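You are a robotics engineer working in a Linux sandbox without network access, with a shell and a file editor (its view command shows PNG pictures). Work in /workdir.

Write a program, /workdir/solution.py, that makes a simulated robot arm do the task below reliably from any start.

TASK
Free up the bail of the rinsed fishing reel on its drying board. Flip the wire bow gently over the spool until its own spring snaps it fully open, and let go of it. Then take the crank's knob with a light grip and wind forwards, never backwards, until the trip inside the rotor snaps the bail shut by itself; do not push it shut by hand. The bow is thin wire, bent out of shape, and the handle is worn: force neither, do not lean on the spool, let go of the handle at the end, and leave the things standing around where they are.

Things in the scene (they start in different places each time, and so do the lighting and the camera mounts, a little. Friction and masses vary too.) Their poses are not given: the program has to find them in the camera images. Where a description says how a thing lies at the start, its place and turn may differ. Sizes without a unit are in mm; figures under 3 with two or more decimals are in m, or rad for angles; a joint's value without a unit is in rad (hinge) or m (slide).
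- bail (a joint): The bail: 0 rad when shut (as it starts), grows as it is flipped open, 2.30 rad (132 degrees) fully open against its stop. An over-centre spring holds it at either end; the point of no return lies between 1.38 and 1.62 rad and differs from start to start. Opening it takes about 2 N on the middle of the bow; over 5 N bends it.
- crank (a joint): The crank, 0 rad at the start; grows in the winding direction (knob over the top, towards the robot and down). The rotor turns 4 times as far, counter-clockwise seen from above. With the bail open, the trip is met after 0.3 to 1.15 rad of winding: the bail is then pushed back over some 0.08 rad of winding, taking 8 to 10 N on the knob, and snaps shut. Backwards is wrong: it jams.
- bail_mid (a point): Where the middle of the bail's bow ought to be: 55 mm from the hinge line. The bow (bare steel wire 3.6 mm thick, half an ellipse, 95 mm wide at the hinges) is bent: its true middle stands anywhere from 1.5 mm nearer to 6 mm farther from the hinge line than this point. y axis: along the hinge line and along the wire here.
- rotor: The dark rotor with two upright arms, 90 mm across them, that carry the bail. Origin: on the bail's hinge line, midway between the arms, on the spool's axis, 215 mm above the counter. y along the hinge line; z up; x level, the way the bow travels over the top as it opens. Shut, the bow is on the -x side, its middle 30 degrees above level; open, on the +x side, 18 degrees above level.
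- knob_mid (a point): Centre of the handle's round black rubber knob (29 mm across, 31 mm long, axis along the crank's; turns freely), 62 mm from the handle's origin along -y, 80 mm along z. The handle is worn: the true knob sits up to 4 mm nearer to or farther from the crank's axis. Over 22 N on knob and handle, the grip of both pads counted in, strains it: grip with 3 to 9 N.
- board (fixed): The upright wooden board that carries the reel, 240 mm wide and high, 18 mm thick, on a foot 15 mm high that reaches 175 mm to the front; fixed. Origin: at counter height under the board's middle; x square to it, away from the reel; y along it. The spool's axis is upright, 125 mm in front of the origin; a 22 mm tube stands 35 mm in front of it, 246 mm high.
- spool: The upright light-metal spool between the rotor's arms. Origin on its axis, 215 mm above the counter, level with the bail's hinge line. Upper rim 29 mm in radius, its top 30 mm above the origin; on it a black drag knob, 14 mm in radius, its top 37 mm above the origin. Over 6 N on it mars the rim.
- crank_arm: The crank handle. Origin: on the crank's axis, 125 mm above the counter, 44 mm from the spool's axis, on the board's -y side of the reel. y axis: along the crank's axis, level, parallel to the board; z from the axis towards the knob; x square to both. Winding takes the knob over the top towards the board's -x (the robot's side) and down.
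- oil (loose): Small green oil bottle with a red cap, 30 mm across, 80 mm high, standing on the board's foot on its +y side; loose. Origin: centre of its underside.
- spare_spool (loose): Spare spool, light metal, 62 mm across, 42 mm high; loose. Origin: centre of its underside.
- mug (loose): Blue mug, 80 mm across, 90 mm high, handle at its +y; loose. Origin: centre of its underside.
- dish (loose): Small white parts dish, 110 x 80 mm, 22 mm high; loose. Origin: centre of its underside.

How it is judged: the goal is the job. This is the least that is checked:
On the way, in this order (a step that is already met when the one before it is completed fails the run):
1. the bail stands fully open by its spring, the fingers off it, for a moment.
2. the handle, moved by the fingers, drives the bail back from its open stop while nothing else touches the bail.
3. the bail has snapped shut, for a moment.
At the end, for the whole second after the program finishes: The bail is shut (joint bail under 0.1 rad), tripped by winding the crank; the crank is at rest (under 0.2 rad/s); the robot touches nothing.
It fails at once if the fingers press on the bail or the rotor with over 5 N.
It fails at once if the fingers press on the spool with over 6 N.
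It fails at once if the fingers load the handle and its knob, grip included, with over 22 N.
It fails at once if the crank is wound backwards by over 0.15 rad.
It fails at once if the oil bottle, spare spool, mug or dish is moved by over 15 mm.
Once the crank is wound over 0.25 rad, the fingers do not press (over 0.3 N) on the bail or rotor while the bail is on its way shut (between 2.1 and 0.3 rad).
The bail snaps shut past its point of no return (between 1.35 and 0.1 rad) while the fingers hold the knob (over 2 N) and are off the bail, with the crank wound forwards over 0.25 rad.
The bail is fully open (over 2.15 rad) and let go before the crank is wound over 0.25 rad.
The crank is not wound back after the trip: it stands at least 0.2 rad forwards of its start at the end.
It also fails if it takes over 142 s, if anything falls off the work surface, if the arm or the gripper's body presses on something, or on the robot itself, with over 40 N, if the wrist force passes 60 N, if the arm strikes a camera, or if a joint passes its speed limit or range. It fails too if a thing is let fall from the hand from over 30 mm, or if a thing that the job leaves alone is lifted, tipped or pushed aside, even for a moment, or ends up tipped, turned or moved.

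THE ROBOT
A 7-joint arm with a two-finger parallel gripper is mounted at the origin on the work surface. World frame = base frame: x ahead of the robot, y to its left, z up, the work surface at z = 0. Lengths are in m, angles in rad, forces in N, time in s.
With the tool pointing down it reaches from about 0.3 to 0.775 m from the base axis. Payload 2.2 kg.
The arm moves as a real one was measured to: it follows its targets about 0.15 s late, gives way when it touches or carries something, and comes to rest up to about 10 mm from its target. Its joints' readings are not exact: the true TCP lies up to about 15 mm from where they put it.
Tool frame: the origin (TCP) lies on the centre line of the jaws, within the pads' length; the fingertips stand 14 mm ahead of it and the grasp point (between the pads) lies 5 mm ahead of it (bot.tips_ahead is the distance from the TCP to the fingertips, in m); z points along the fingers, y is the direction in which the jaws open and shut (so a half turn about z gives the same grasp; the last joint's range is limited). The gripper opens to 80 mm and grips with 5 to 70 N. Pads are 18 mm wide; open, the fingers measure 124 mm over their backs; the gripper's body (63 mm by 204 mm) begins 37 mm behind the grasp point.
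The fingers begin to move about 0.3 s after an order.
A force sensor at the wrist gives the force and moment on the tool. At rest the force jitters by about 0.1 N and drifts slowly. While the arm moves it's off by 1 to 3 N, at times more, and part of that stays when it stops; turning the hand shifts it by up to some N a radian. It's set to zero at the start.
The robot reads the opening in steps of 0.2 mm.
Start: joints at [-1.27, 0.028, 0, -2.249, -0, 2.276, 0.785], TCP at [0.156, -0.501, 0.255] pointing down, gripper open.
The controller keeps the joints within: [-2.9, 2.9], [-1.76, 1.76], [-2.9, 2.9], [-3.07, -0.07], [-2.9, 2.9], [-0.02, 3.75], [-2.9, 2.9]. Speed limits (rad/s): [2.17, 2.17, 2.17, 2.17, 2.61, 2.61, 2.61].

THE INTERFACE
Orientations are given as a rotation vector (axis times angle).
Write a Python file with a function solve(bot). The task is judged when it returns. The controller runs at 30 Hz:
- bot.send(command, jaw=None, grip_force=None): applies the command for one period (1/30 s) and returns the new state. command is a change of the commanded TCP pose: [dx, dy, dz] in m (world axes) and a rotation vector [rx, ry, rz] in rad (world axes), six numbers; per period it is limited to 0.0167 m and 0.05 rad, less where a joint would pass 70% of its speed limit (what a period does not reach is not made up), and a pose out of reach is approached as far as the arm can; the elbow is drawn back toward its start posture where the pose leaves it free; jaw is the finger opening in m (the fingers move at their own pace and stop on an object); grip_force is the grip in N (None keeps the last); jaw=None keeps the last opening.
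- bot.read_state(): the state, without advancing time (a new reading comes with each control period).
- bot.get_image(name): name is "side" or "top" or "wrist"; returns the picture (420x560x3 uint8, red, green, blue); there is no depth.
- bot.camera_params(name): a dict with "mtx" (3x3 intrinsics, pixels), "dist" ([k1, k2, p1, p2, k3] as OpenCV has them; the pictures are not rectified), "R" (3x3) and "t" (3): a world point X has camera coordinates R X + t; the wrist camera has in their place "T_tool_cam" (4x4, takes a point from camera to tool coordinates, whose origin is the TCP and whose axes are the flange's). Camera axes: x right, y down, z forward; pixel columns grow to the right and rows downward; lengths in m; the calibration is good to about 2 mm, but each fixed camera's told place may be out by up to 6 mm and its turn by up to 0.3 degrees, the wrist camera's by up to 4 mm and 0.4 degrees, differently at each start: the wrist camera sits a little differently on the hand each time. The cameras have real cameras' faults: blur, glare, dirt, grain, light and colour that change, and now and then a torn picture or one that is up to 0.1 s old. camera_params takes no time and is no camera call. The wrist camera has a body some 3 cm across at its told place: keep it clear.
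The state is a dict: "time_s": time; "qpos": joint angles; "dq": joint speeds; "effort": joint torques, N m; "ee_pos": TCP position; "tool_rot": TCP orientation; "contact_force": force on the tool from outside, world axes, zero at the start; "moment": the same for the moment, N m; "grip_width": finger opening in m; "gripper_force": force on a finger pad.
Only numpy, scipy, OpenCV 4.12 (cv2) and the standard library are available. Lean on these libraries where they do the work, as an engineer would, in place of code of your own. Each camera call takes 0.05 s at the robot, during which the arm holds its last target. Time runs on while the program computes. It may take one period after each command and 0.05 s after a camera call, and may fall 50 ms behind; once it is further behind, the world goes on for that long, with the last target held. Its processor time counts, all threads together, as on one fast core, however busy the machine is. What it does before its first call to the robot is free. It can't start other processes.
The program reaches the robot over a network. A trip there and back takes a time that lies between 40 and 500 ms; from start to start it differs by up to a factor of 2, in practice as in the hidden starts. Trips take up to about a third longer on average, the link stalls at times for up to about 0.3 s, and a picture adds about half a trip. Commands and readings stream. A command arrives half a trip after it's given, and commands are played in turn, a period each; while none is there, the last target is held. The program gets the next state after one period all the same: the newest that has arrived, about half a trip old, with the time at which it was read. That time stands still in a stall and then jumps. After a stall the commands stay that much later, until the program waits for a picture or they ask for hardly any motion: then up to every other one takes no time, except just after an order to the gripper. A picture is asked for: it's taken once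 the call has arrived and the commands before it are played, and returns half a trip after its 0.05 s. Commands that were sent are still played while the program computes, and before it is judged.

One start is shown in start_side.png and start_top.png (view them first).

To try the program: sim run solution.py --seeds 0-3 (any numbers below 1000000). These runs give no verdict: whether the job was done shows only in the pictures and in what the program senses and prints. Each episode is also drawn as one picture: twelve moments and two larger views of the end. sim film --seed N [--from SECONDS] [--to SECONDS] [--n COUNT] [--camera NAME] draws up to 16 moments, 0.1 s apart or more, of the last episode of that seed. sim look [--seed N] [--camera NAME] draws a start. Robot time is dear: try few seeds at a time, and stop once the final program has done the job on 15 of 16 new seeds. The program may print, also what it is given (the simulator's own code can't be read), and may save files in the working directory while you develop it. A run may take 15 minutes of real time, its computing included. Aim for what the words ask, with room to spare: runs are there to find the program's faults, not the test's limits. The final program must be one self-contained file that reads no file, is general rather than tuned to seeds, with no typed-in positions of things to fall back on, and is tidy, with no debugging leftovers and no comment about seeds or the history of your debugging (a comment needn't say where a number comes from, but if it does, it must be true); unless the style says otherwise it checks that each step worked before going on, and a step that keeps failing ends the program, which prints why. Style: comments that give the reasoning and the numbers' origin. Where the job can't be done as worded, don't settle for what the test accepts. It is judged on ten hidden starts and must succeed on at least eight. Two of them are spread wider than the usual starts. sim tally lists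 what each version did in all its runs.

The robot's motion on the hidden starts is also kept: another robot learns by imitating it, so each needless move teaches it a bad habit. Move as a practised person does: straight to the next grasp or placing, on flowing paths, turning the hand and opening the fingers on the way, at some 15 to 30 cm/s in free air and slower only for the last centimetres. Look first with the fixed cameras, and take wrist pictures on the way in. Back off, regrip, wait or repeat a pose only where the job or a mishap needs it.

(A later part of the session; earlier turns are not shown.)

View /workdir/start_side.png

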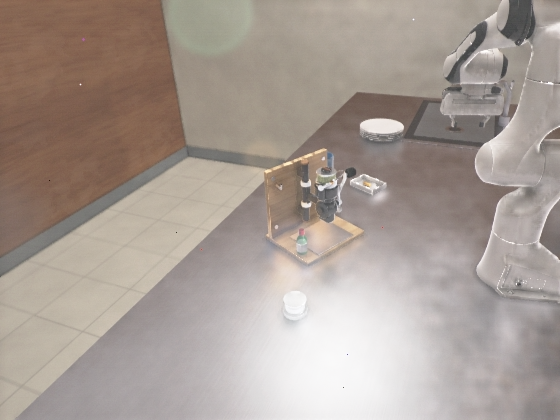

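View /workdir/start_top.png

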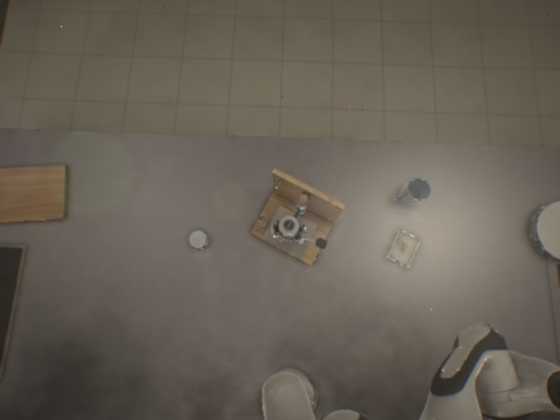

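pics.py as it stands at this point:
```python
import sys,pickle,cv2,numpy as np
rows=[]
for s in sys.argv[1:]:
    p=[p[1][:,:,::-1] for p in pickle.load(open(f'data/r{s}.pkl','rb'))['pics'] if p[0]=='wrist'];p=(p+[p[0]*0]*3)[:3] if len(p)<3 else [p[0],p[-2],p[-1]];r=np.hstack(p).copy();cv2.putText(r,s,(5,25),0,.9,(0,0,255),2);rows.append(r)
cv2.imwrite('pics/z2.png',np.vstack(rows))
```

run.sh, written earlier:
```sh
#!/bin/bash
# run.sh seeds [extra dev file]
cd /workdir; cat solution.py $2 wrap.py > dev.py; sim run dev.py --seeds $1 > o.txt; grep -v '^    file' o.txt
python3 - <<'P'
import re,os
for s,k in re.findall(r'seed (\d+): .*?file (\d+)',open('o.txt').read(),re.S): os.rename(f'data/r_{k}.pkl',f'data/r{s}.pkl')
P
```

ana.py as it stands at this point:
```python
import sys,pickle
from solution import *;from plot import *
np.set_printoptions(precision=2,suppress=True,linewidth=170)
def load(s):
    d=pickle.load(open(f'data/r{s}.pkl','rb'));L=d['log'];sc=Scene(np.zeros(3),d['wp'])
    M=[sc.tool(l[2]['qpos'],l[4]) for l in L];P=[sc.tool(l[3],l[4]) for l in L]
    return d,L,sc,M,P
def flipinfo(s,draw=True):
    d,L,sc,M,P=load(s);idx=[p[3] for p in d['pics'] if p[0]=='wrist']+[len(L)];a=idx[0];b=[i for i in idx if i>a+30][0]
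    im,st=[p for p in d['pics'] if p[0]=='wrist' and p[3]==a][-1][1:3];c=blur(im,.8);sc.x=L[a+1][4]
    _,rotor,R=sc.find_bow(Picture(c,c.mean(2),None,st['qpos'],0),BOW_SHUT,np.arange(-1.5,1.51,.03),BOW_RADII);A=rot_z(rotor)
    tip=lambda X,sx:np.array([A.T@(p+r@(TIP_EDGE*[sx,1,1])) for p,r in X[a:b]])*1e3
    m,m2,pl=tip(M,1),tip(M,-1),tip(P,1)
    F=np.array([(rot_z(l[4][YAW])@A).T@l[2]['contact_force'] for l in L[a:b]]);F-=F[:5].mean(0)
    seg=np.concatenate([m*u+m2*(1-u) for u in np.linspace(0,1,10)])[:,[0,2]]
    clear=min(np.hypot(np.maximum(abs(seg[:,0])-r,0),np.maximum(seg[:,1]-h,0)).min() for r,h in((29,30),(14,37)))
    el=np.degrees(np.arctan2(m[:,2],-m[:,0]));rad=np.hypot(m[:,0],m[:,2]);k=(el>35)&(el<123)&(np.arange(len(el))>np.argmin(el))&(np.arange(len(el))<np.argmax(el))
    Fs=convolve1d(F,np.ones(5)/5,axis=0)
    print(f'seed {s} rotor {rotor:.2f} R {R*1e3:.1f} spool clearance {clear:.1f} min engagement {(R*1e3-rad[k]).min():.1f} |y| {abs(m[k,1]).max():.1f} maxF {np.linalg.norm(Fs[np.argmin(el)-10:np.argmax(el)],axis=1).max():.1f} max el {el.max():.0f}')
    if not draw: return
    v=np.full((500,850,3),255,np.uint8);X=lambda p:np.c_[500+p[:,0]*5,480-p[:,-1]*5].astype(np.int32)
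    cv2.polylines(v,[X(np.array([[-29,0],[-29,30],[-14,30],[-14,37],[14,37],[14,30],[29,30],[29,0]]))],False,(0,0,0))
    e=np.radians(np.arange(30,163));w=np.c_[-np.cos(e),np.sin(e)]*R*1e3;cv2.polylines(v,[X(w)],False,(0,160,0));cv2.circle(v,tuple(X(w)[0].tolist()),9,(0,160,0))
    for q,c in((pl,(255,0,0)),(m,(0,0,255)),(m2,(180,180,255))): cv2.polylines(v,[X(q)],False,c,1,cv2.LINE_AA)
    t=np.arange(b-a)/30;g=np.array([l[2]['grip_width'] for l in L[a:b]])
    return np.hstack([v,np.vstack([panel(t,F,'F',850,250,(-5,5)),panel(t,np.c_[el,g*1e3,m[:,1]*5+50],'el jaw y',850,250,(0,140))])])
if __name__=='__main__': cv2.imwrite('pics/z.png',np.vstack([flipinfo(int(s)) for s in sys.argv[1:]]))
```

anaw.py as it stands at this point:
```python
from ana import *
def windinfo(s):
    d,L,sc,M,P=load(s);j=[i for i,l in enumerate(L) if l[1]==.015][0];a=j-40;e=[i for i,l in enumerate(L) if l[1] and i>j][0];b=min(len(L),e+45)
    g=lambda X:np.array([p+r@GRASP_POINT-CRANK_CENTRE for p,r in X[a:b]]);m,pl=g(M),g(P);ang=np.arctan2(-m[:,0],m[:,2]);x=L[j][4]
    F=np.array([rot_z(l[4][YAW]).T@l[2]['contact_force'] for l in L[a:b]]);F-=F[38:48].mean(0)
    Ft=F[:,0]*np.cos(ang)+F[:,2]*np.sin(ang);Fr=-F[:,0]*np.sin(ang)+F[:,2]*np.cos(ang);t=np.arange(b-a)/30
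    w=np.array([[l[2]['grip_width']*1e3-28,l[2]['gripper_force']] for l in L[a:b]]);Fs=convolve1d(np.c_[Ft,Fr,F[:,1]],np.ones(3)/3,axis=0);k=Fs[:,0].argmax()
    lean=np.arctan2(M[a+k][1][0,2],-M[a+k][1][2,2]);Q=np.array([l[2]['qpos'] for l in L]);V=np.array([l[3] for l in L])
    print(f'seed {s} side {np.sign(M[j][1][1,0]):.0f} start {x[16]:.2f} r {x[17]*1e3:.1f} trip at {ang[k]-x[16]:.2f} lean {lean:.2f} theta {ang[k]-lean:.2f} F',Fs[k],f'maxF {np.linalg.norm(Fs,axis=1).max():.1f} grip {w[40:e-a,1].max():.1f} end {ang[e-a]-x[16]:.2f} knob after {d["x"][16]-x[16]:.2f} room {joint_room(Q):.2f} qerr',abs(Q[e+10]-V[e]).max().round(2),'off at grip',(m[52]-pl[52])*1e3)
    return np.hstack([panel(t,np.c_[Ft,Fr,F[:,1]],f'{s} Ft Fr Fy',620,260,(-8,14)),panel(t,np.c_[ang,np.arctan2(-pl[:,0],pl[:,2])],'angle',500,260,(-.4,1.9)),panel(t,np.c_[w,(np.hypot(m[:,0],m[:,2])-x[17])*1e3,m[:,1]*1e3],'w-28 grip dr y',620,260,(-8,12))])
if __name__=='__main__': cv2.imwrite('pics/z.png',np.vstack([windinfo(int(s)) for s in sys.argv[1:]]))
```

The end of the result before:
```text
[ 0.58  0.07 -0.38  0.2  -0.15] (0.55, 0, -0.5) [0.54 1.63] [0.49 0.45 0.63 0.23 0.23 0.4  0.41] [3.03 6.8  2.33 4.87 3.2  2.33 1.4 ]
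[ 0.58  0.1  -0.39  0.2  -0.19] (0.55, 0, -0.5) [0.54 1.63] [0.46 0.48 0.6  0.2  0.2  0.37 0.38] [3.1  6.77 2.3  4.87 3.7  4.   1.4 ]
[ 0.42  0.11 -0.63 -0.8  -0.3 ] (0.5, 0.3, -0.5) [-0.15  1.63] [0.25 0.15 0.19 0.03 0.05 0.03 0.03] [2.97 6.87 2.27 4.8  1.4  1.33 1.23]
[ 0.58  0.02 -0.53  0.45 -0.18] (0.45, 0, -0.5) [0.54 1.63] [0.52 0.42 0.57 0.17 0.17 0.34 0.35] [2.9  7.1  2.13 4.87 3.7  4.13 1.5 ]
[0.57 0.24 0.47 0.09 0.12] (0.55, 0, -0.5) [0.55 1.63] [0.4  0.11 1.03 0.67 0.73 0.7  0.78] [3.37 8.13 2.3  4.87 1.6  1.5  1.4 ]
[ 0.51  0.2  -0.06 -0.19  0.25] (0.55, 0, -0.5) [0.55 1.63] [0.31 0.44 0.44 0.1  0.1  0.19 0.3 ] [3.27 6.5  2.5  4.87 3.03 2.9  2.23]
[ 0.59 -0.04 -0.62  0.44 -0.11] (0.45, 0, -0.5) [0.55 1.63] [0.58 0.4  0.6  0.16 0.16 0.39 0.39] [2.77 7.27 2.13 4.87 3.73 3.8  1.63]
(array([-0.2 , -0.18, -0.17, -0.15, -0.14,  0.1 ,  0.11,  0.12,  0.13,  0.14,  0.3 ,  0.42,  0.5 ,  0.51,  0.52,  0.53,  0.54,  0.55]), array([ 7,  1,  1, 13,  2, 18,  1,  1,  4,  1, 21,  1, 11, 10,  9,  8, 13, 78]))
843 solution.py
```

```bash
cd /workdir; python3 - <<'E'
s=open('ana.py').read()
s=s.replace("_,rotor,R=sc.find_bow(Picture(c,c.mean(2),None,st['qpos'],0),BOW_SHUT,np.arange(-1.5,1.51,.03),BOW_RADII)","pc=Picture(c,c.mean(2),None,st['qpos'],0);_,rotor,R=sc.find_bow(pc,BOW_SHUT,sorted(np.arange(-1.5,1.51,.03),key=lambda r:sc.hinge_score(pc,r))[-5:],BOW_RADII)")
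s=s.replace("max el {el.max():.0f}')","max el {el.max():.0f} guard {np.linalg.norm(convolve1d(F,np.ones(8)/8,axis=0),axis=1).max():.1f} place',sc.x[13:16],'rest err',np.array([np.linalg.norm(p[2]['ee_pos']-kinematics(L[p[3]-1][3])[0])*1e3 for p in d['pics'] if p[0]=='wrist']))")
open('ana.py','w').write(s)
s=open('anaw.py').read()
s=s.replace("V=np.array([l[3] for l in L])","V=np.array([l[3] for l in L]);joint_room=lambda p:min((p-Q_LOW).min(),(Q_HIGH-p).min())").replace("F[38:48].mean(0)","F[58:63].mean(0)").replace("(m[52]-pl[52])","(m[68]-pl[54])").replace("end {ang[e-a]-x[16]:.2f}","end {np.arctan2(-pl[e-a,0],pl[e-a,2])-x[16]:.2f}")
open('anaw.py','w').write(s)
E
./run.sh 1,6,10,11,12,15 || true; python3 ana.py 1 6 10 11 12 15; cp pics/z.png pics/z3.png; python3 anaw.py 1 6 10 11 12 15; python3 pics.py 1 6 11 12 15
```

```text
seed 1: ran (23.97 s, 0.67 s of it while the program computed)
  peaks (forces smoothed over 0.04 s; joint_speed as a share of its limit): {'wrist_N': 10.4, 'joint_speed': 0.5}
  printed:
    match {'rim': 0.72, 'bar': 0.91, 'board': 0.56, 'knob': 0.88, 'pads': 1.0} [ 1.2  2.8  0.3 -0.7 -2.   0.4  5.6 -5.3]
    bow 0.5 [0.7   0.36  0.061] mid 0.36 [-0.1    0.084]
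    match {'rim': 0.65, 'bar': 0.91, 'board': 0.45, 'knob': 0.88} [-0.1  0.4 -0.1  2.2  1.2  2.2 -2.6 -0.7]
    bow 0.5 [0.049 0.12  0.06 ] mid 0.36 [-0.111  0.084]
    bow 2.8 [0.69  0.36  0.061] mid 0.36 [-0.111  0.084]
    match {'rim': 0.82, 'bar': 1.0, 'board': 0.68, 'knob': 0.65} [ 0.1 -0.   0.   0.1 -0.6 -0.1  1.3  0.2]
    bow 0.5 [0.668 4.261 0.061] mid 4.20 [0.863 0.084]
    bow 2.8 [0.202 3.601 0.061] mid 4.20 [0.863 0.084]
    Done: the bail was opened, and winding has tripped it shut.
seed 6: ran (22.47 s, 0.6 s of it while the program computed)
  peaks (forces smoothed over 0.04 s; joint_speed as a share of its limit): {'wrist_N': 10.33, 'joint_speed': 0.51}
  printed:
    match {'rim': 0.86, 'bar': 0.86, 'board': 0.66, 'knob': 0.95, 'pads': 0.99} [-0.6 -1.3  2.4 -1.6 -1.3  0.   3.   3.6]
    bow 0.5 [0.457 0.15  0.06 ] mid 0.18 [-0.258  0.081]
    match {'rim': 0.76, 'bar': 1.0, 'board': 0.53, 'knob': 0.95} [-0.  -0.  -0.1 -0.2  0.6 -0.  -1.4 -1.9]
    bow 0.5 [0.1  0.21 0.06] mid 0.15 [-0.261  0.081]
    bow 2.8 [0.592 0.21  0.06 ] mid 0.15 [-0.261  0.081]
    match {'rim': 0.99, 'bar': 1.0, 'board': 0.75, 'knob': 0.62} [-0.1 -0.4 -0.1 -2.8  1.3 -2.4  1.2 -3.8]
    bow 0.5 [0.768 3.92  0.058] mid 4.10 [0.694 0.081]
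    bow 2.8 [0.207 3.62  0.06 ] mid 4.10 [0.694 0.081]
    Done: the bail was opened, and winding has tripped it shut.
seed 10: ran (24.23 s, 0.57 s of it while the program computed)
  peaks (forces smoothed over 0.04 s; joint_speed as a share of its limit): {'wrist_N': 11.31, 'joint_speed': 0.52}
  printed:
    match {'rim': 0.82, 'bar': 1.0, 'board': 0.66, 'knob': 0.95, 'pads': 1.0} [ 2.1  2.1 -2.4 -3.5 -0.6 -1.4  3.2  3.3]
    bow 0.5 [ 0.469 -0.42   0.057] mid -0.36 [-0.197  0.079]
    match {'rim': 0.82, 'bar': 1.0, 'board': 0.66, 'knob': 0.93} [-0.2  0.2 -0.2  1.3  2.1  1.2 -2.6 -2.2]
    bow 0.5 [ 0.079 -0.18   0.056] mid -0.42 [-0.199  0.078]
    bow 2.8 [ 0.536 -0.3    0.058] mid -0.42 [-0.199  0.078]
    match {'rim': 0.96, 'bar': 1.0, 'board': 0.8, 'knob': 0.68} [ 0.2 -0.5  0.2 -2.7 -1.9 -2.4  0.2 -1.8]
    bow 0.5 [0.587 5.402 0.057] mid 5.76 [1.298 0.079]
    bow 2.8 [0.063 5.342 0.057] mid 5.76 [1.298 0.079]
    Done: the bail was opened, and winding has tripped it shut.
seed 11: ran (22.62 s, 0.63 s of it while the program computed)
  peaks (forces smoothed over 0.04 s; joint_speed as a share of its limit): {'wrist_N': 10.57, 'joint_speed': 0.47}
  printed:
    match {'rim': 0.92, 'bar': 0.82, 'board': 0.66, 'knob': 0.95, 'pads': 0.89} [ 2.8 -0.8 -1.7  2.   0.5 -3.   8.7  4.6]
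    bow 0.5 [0.433 0.63  0.056] mid 0.66 [-0.075  0.08 ]
    match {'rim': 0.72, 'bar': 1.0, 'board': 0.53, 'knob': 0.88} [ 0.1  0.4  0.   2.2 -0.6  2.2 -0.8 -1.1]
    bow 0.5 [0.143 0.69  0.056] mid 0.63 [-0.073  0.08 ]
    bow 2.8 [0.603 0.69  0.056] mid 0.63 [-0.073  0.08 ]
    match {'rim': 0.96, 'bar': 1.0, 'board': 0.72, 'knob': 0.65} [ 0.  -0.2  0.1 -1.5 -0.7 -1.3 -0.5  1.1]
    bow 0.5 [0.546 4.103 0.056] mid 4.34 [0.815 0.08 ]
    bow 2.8 [0.193 3.803 0.057] mid 4.34 [0.815 0.08 ]
    Done: the bail was opened, and winding has tripped it shut.
seed 12: ran (23.87 s, 0.56 s of it while the program computed)
  peaks (forces smoothed over 0.04 s; joint_speed as a share of its limit): {'wrist_N': 11.27, 'joint_speed': 0.52}
  printed:
    match {'rim': 0.97, 'bar': 0.95, 'board': 0.7, 'knob': 0.93, 'pads': 1.0} [-1.9  0.1  1.7 -0.8 -0.5 -2.  -0.6 -0.2]
    bow 0.5 [0.387 0.24  0.054] mid -0.08 [0.111 0.084]
    match {'rim': 0.79, 'bar': 1.0, 'board': 0.55, 'knob': 0.85} [-0.   0.3 -0.   1.8  0.2  1.6 -0.9 -2. ]
    bow 0.5 [0.049 0.06  0.054] mid 0.24 [0.105 0.084]
    bow 2.8 [0.347 0.24  0.054] mid 0.24 [0.105 0.084]
    match {'rim': 0.96, 'bar': 0.95, 'board': 0.75, 'knob': 0.82} [ 0.  -0.5  0.1 -2.9 -0.7 -2.5  1.  -1.4]
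    bow 0.5 [0.38  5.662 0.055] mid 5.48 [1.402 0.084]
    bow 2.8 [0.066 4.882 0.052] mid 5.48 [1.402 0.084]
    Done: the bail was opened, and winding has tripped it shut.
seed 15: ran (24.18 s, 0.56 s of it while the program computed)
  peaks (forces smoothed over 0.04 s; joint_speed as a share of its limit): {'wrist_N': 10.76, 'joint_speed': 0.49}
  printed:
    match {'rim': 0.83, 'bar': 1.0, 'board': 0.68, 'knob': 0.95, 'pads': 1.0} [-1.6  3.4  1.8 -0.6  0.7 -3.1 -0.3  0.4]
    bow 0.5 [ 0.725 -0.24   0.058] mid -0.24 [-0.115  0.083]
    match {'rim': 0.51, 'bar': 0.86, 'board': 0.56, 'knob': 0.9} [-0.4  0.2 -0.4  1.   5.4  0.9 -2.2 -3.7]
    bow 0.5 [0.072 0.    0.06 ] mid -0.24 [-0.127  0.083]
    bow 2.8 [ 0.592 -0.3    0.06 ] mid -0.24 [-0.127  0.083]
    match {'rim': 0.53, 'bar': 1.0, 'board': 0.9, 'knob': 1.0} [ 0.1 -0.4  0.1 -2.4 -1.  -2.3  1.8 -0.8]
    bow 0.5 [0.682 5.2   0.06 ] mid 5.26 [1.242 0.083]
    bow 2.8 [0.109 5.86  0.06 ] mid 5.26 [1.242 0.083]
    Done: the bail was opened, and winding has tripped it shut.
seed 1 drawn, picture: /workdir/pics/film_38_1.png
seed 6 drawn, picture: /workdir/pics/film_38_6.png
seed 10 drawn, picture: /workdir/pics/film_38_10.png
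seed 11 drawn, picture: /workdir/pics/film_38_11.png
seed 12 drawn, picture: /workdir/pics/film_38_12.png
seed 15 drawn, picture: /workdir/pics/film_38_15.png
6 run
seed 1 rotor 0.36 R 61.0 spool clearance 10.1 min engagement 7.1 |y| 4.0 maxF 2.5 max el 133 guard 2.4 place [0.56 0.14 0.46] rest err [0.61 3.98 5.78]
seed 6 rotor 0.15 R 60.0 spool clearance 9.3 min engagement 6.2 |y| 1.7 maxF 2.3 max el 133 guard 2.3 place [ 0.51  0.04 -0.18] rest err [0.52 3.61 6.22]
seed 10 rotor -0.42 R 57.0 spool clearance 7.7 min engagement 5.5 |y| 4.8 maxF 2.7 max el 135 guard 2.3 place [ 0.49 -0.06 -0.57] rest err [0.74 3.32 6.3 ]
seed 11 rotor 0.63 R 55.5 spool clearance 6.3 min engagement 4.6 |y| 2.4 maxF 2.8 max el 131 guard 2.5 place [ 0.61  0.02 -0.77] rest err [1.84 2.81 4.68]
seed 12 rotor 0.24 R 53.5 spool clearance 6.6 min engagement 3.8 |y| 3.5 maxF 2.0 max el 133 guard 2.2 place [0.44 0.19 0.1 ] rest err [0.53 4.29 4.58]
seed 15 rotor -0.24 R 58.5 spool clearance 8.3 min engagement 6.2 |y| 4.4 maxF 2.2 max el 136 guard 2.1 place [ 0.47  0.08 -0.58] rest err [0.63 3.45 6.53]
seed 1 side 1 start -0.11 r 83.8 trip at 0.46 lean 0.32 theta 0.03 F [10.59 -2.9   0.71] maxF 11.0 grip 8.0 end 0.96 knob after 0.97 room 0.43 qerr 0.22 off at grip [-1.76 -0.33  0.92]
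seed 6 side 1 start -0.26 r 80.9 trip at 0.46 lean 0.32 theta -0.12 F [10.75 -3.54  0.84] maxF 11.4 grip 8.0 end 0.97 knob after 0.96 room 0.17 qerr 0.11 off at grip [-1.03  0.13 -0.59]
seed 10 side 1 start -0.20 r 78.4 trip at 0.91 lean 0.25 theta 0.46 F [10.97  4.98 -2.93] maxF 12.6 grip 8.0 end 1.52 knob after 1.50 room 0.19 qerr 0.07 off at grip [-2.96  0.45  2.53]
seed 11 side 1 start -0.07 r 80.0 trip at 0.38 lean 0.32 theta -0.01 F [10.44 -0.51 -3.96] maxF 11.2 grip 8.0 end 0.91 knob after 0.89 room 0.28 qerr 0.12 off at grip [ 0.75 -2.94 -0.69]
seed 12 side 1 start 0.11 r 83.9 trip at 0.77 lean 0.22 theta 0.66 F [10.58  5.97 -1.61] maxF 12.3 grip 8.0 end 1.31 knob after 1.30 room 0.13 qerr 0.06 off at grip [-2.5  -0.    1.72]
seed 15 side 1 start -0.13 r 82.8 trip at 0.89 lean 0.08 theta 0.69 F [ 9.88  2.73 -3.56] maxF 10.9 grip 8.2 end 1.39 knob after 1.37 room 0.12 qerr 0.1 off at grip [-1.53 -2.52  1.16]
```

View /workdir/pics/z2.png

View /workdir/pics/z.png

View /workdir/pics/z3.png

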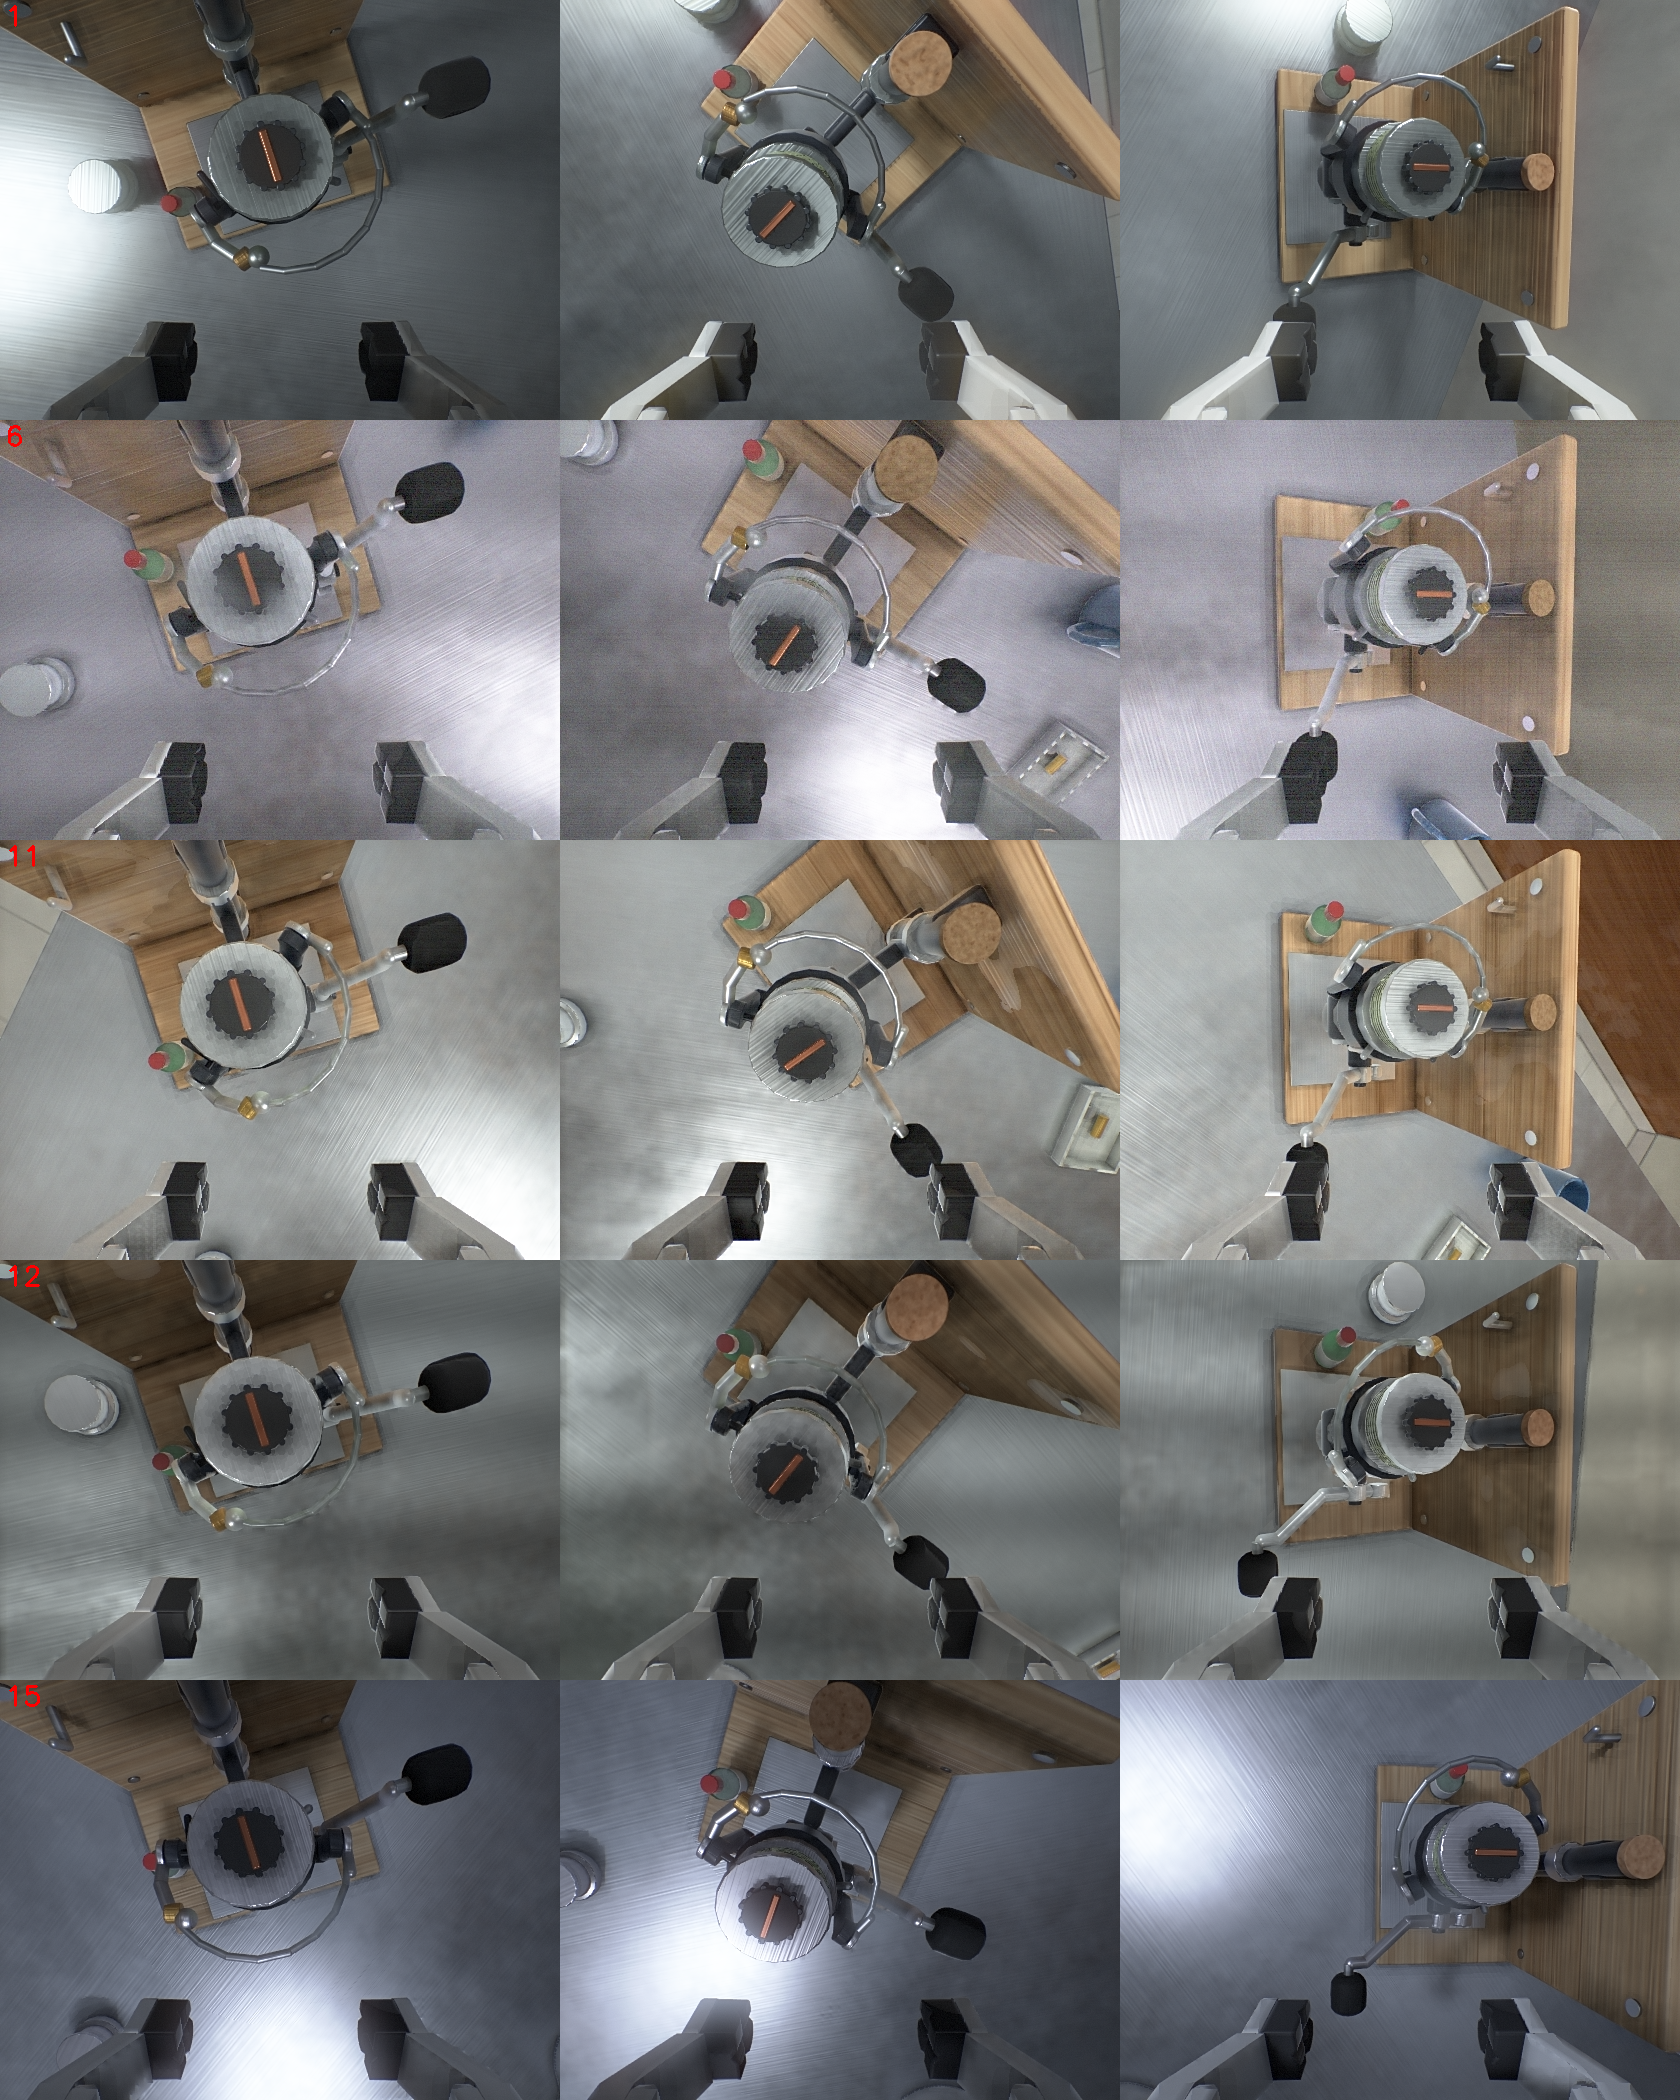

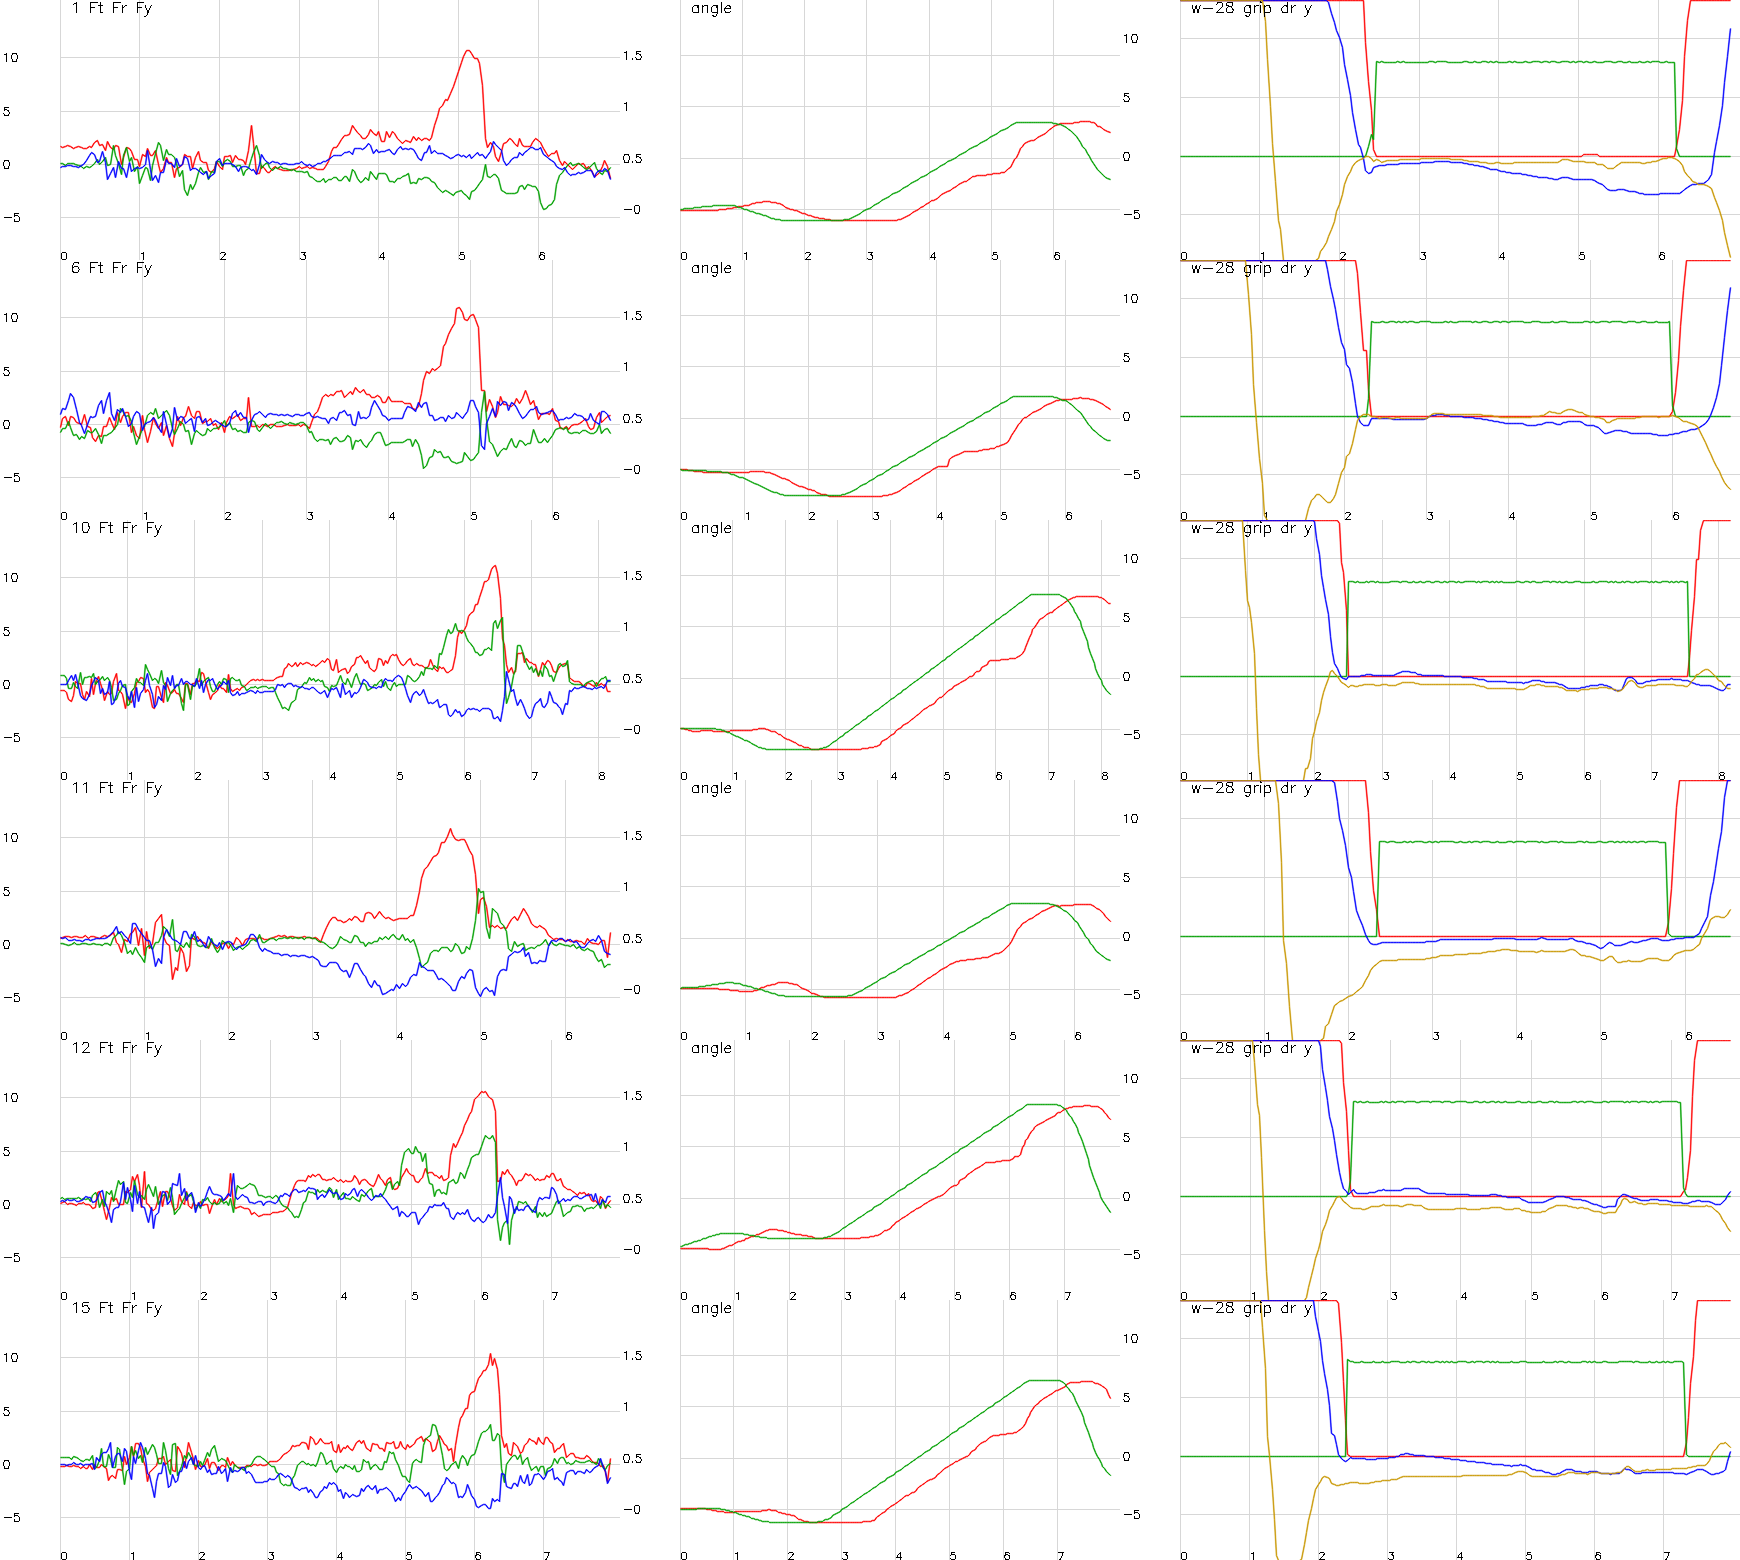

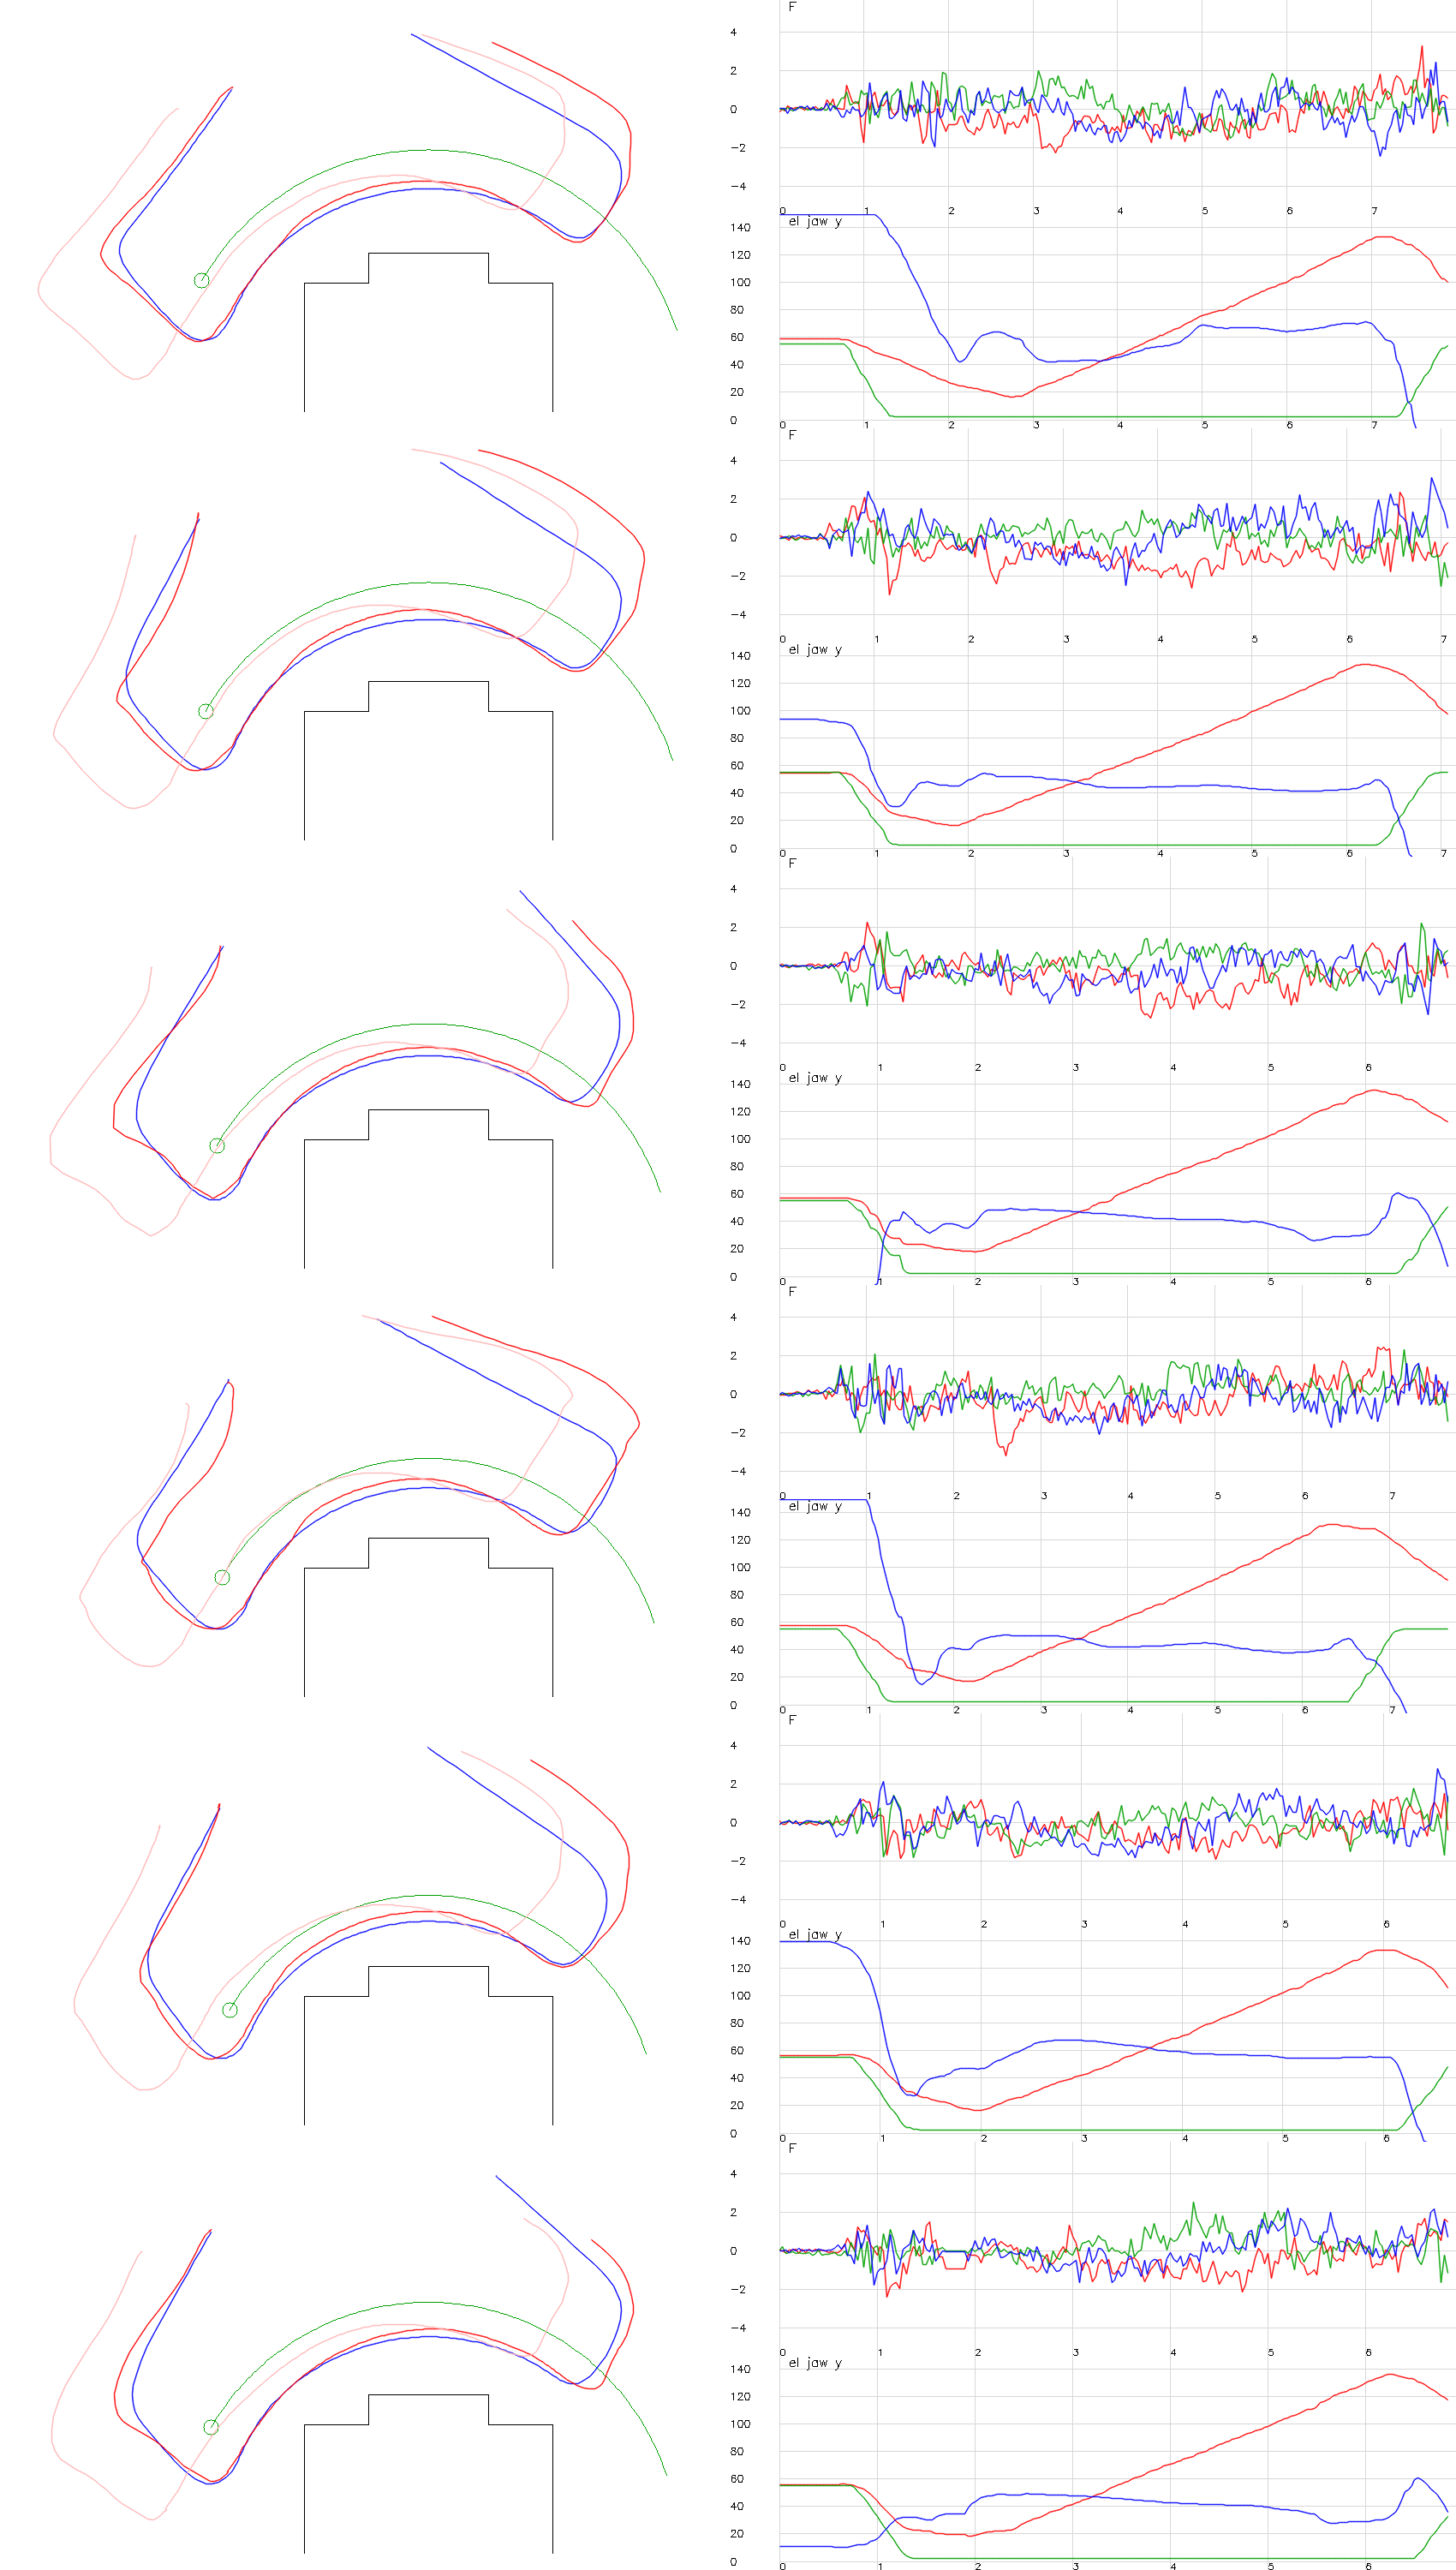

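```bash
cd /workdir; cat > t20.py <<'E'
from ana import *
for s in sys.argv[1:]:
    d,L,sc,M,P=load(int(s))
    for n,im,st,i,_ in d['pics'][1:]:
        p,R,J=kinematics(L[i-1][3]);tp,tR=L[i-1][5]
        print(s,'err',(st['ee_pos']-p)*1e3,rotvec(rot(st['tool_rot'])@R.T)*57,'v',(J@st['dq'])[:3]*1e3,'later',(L[min(i+6,len(L)-1)][2]['ee_pos']-st['ee_pos'])*1e3,'dq',st['qpos']-L[i-1][3])
    C=np.array([l[0] for l in L]);print('  max step',np.linalg.norm(C[:,:3],axis=1).max(),np.linalg.norm(C[:,3:],axis=1).max(),'max joint rate of commands',max(abs(np.linalg.pinv(kinematics(l[3])[2])@l[0]*30/Q_SPEED).max() for l in L))
E
python3 t20.py 1 6 10 15
```

```text
1 err [0.05 0.4  0.45] [ 0.06 -0.12  0.03] v [-0.77  2.58  1.01] later [ 0.04 -0.16 -0.02] dq [ 0.01 -0.   -0.01 -0.   -0.    0.    0.  ]
1 err [ 1.83 -2.58  2.41] [ 0.08 -0.29 -0.4 ] v [ 0.09  0.08 -0.14] later [0.01 0.01 0.01] dq [-0.06 -0.    0.06  0.   -0.01  0.    0.01]
1 err [0.69 1.04 5.65] [ 0.02 -0.25  0.19] v [-0.25  1.13 -0.16] later [ 10.09 -21.03 -42.07] dq [ 0.15 -0.   -0.14  0.   -0.02 -0.    0.01]
  max step 0.009712800384228648 0.036730889627966445 max joint rate of commands 0.5283388961090034
6 err [-0.38  0.04  0.36] [-0.13 -0.03 -0.01] v [-0.63  4.28 -0.55] later [-0.01 -0.05 -0.18] dq [ 0.02  0.   -0.02 -0.   -0.02 -0.    0.01]
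6 err [-0.2  -1.57  3.24] [-0.06 -0.4  -0.34] v [-0.03 -0.68 -0.19] later [0.02 0.   0.01] dq [ 0.01 -0.01 -0.01 -0.   -0.    0.    0.01]
6 err [1.34 2.87 5.35] [ 0.18 -0.77  0.19] v [-0.27 -2.63 -0.01] later [  0.24 -20.1  -40.49] dq [-0.02 -0.01  0.03  0.    0.03 -0.   -0.02]
  max step 0.009605909032732606 0.03805593005419029 max joint rate of commands 0.5181717604730993
10 err [-0.48  0.56 -0.1 ] [-0.18  0.05  0.01] v [0.43 3.23 0.51] later [0.01 0.01 0.04] dq [ 0.02  0.   -0.02 -0.   -0.02 -0.    0.01]
10 err [-0.23  0.99  3.16] [-0.28 -0.31  0.14] v [-0.21  0.25  0.04] later [0.01 0.   0.  ] dq [ 0.03 -0.01 -0.03 -0.   -0.01 -0.    0.01]
10 err [1.31 4.2  4.51] [ 0.47 -0.75  0.51] v [-0.19 -0.3   0.05] later [ -7.03  -8.91 -42.25] dq [ 0.02 -0.01 -0.02  0.    0.    0.    0.  ]
  max step 0.009802779051456241 0.04331674820122003 max joint rate of commands 0.4976759791622185
15 err [-0.11  0.58  0.22] [-0.08 -0.18  0.06] v [-0.33  2.12 -0.78] later [ 0.03 -0.14 -0.13] dq [ 0.06  0.02 -0.05 -0.   -0.05  0.    0.04]
15 err [-1.02  0.39  3.28] [-0.14 -0.39  0.11] v [0.19 0.59 0.15] later [ 0.01 -0.   -0.  ] dq [ 0.04 -0.01 -0.03 -0.   -0.01 -0.    0.01]
15 err [-0.74  4.07  5.06] [ 0.53 -0.67  0.48] v [-0.33 -0.04 -0.53] later [ -6.42  -8.92 -35.46] dq [ 0.05 -0.02 -0.04 -0.   -0.02  0.    0.02]
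  max step 0.009810790897970578 0.04327126177784105 max joint rate of commands 0.4809896420307468
```

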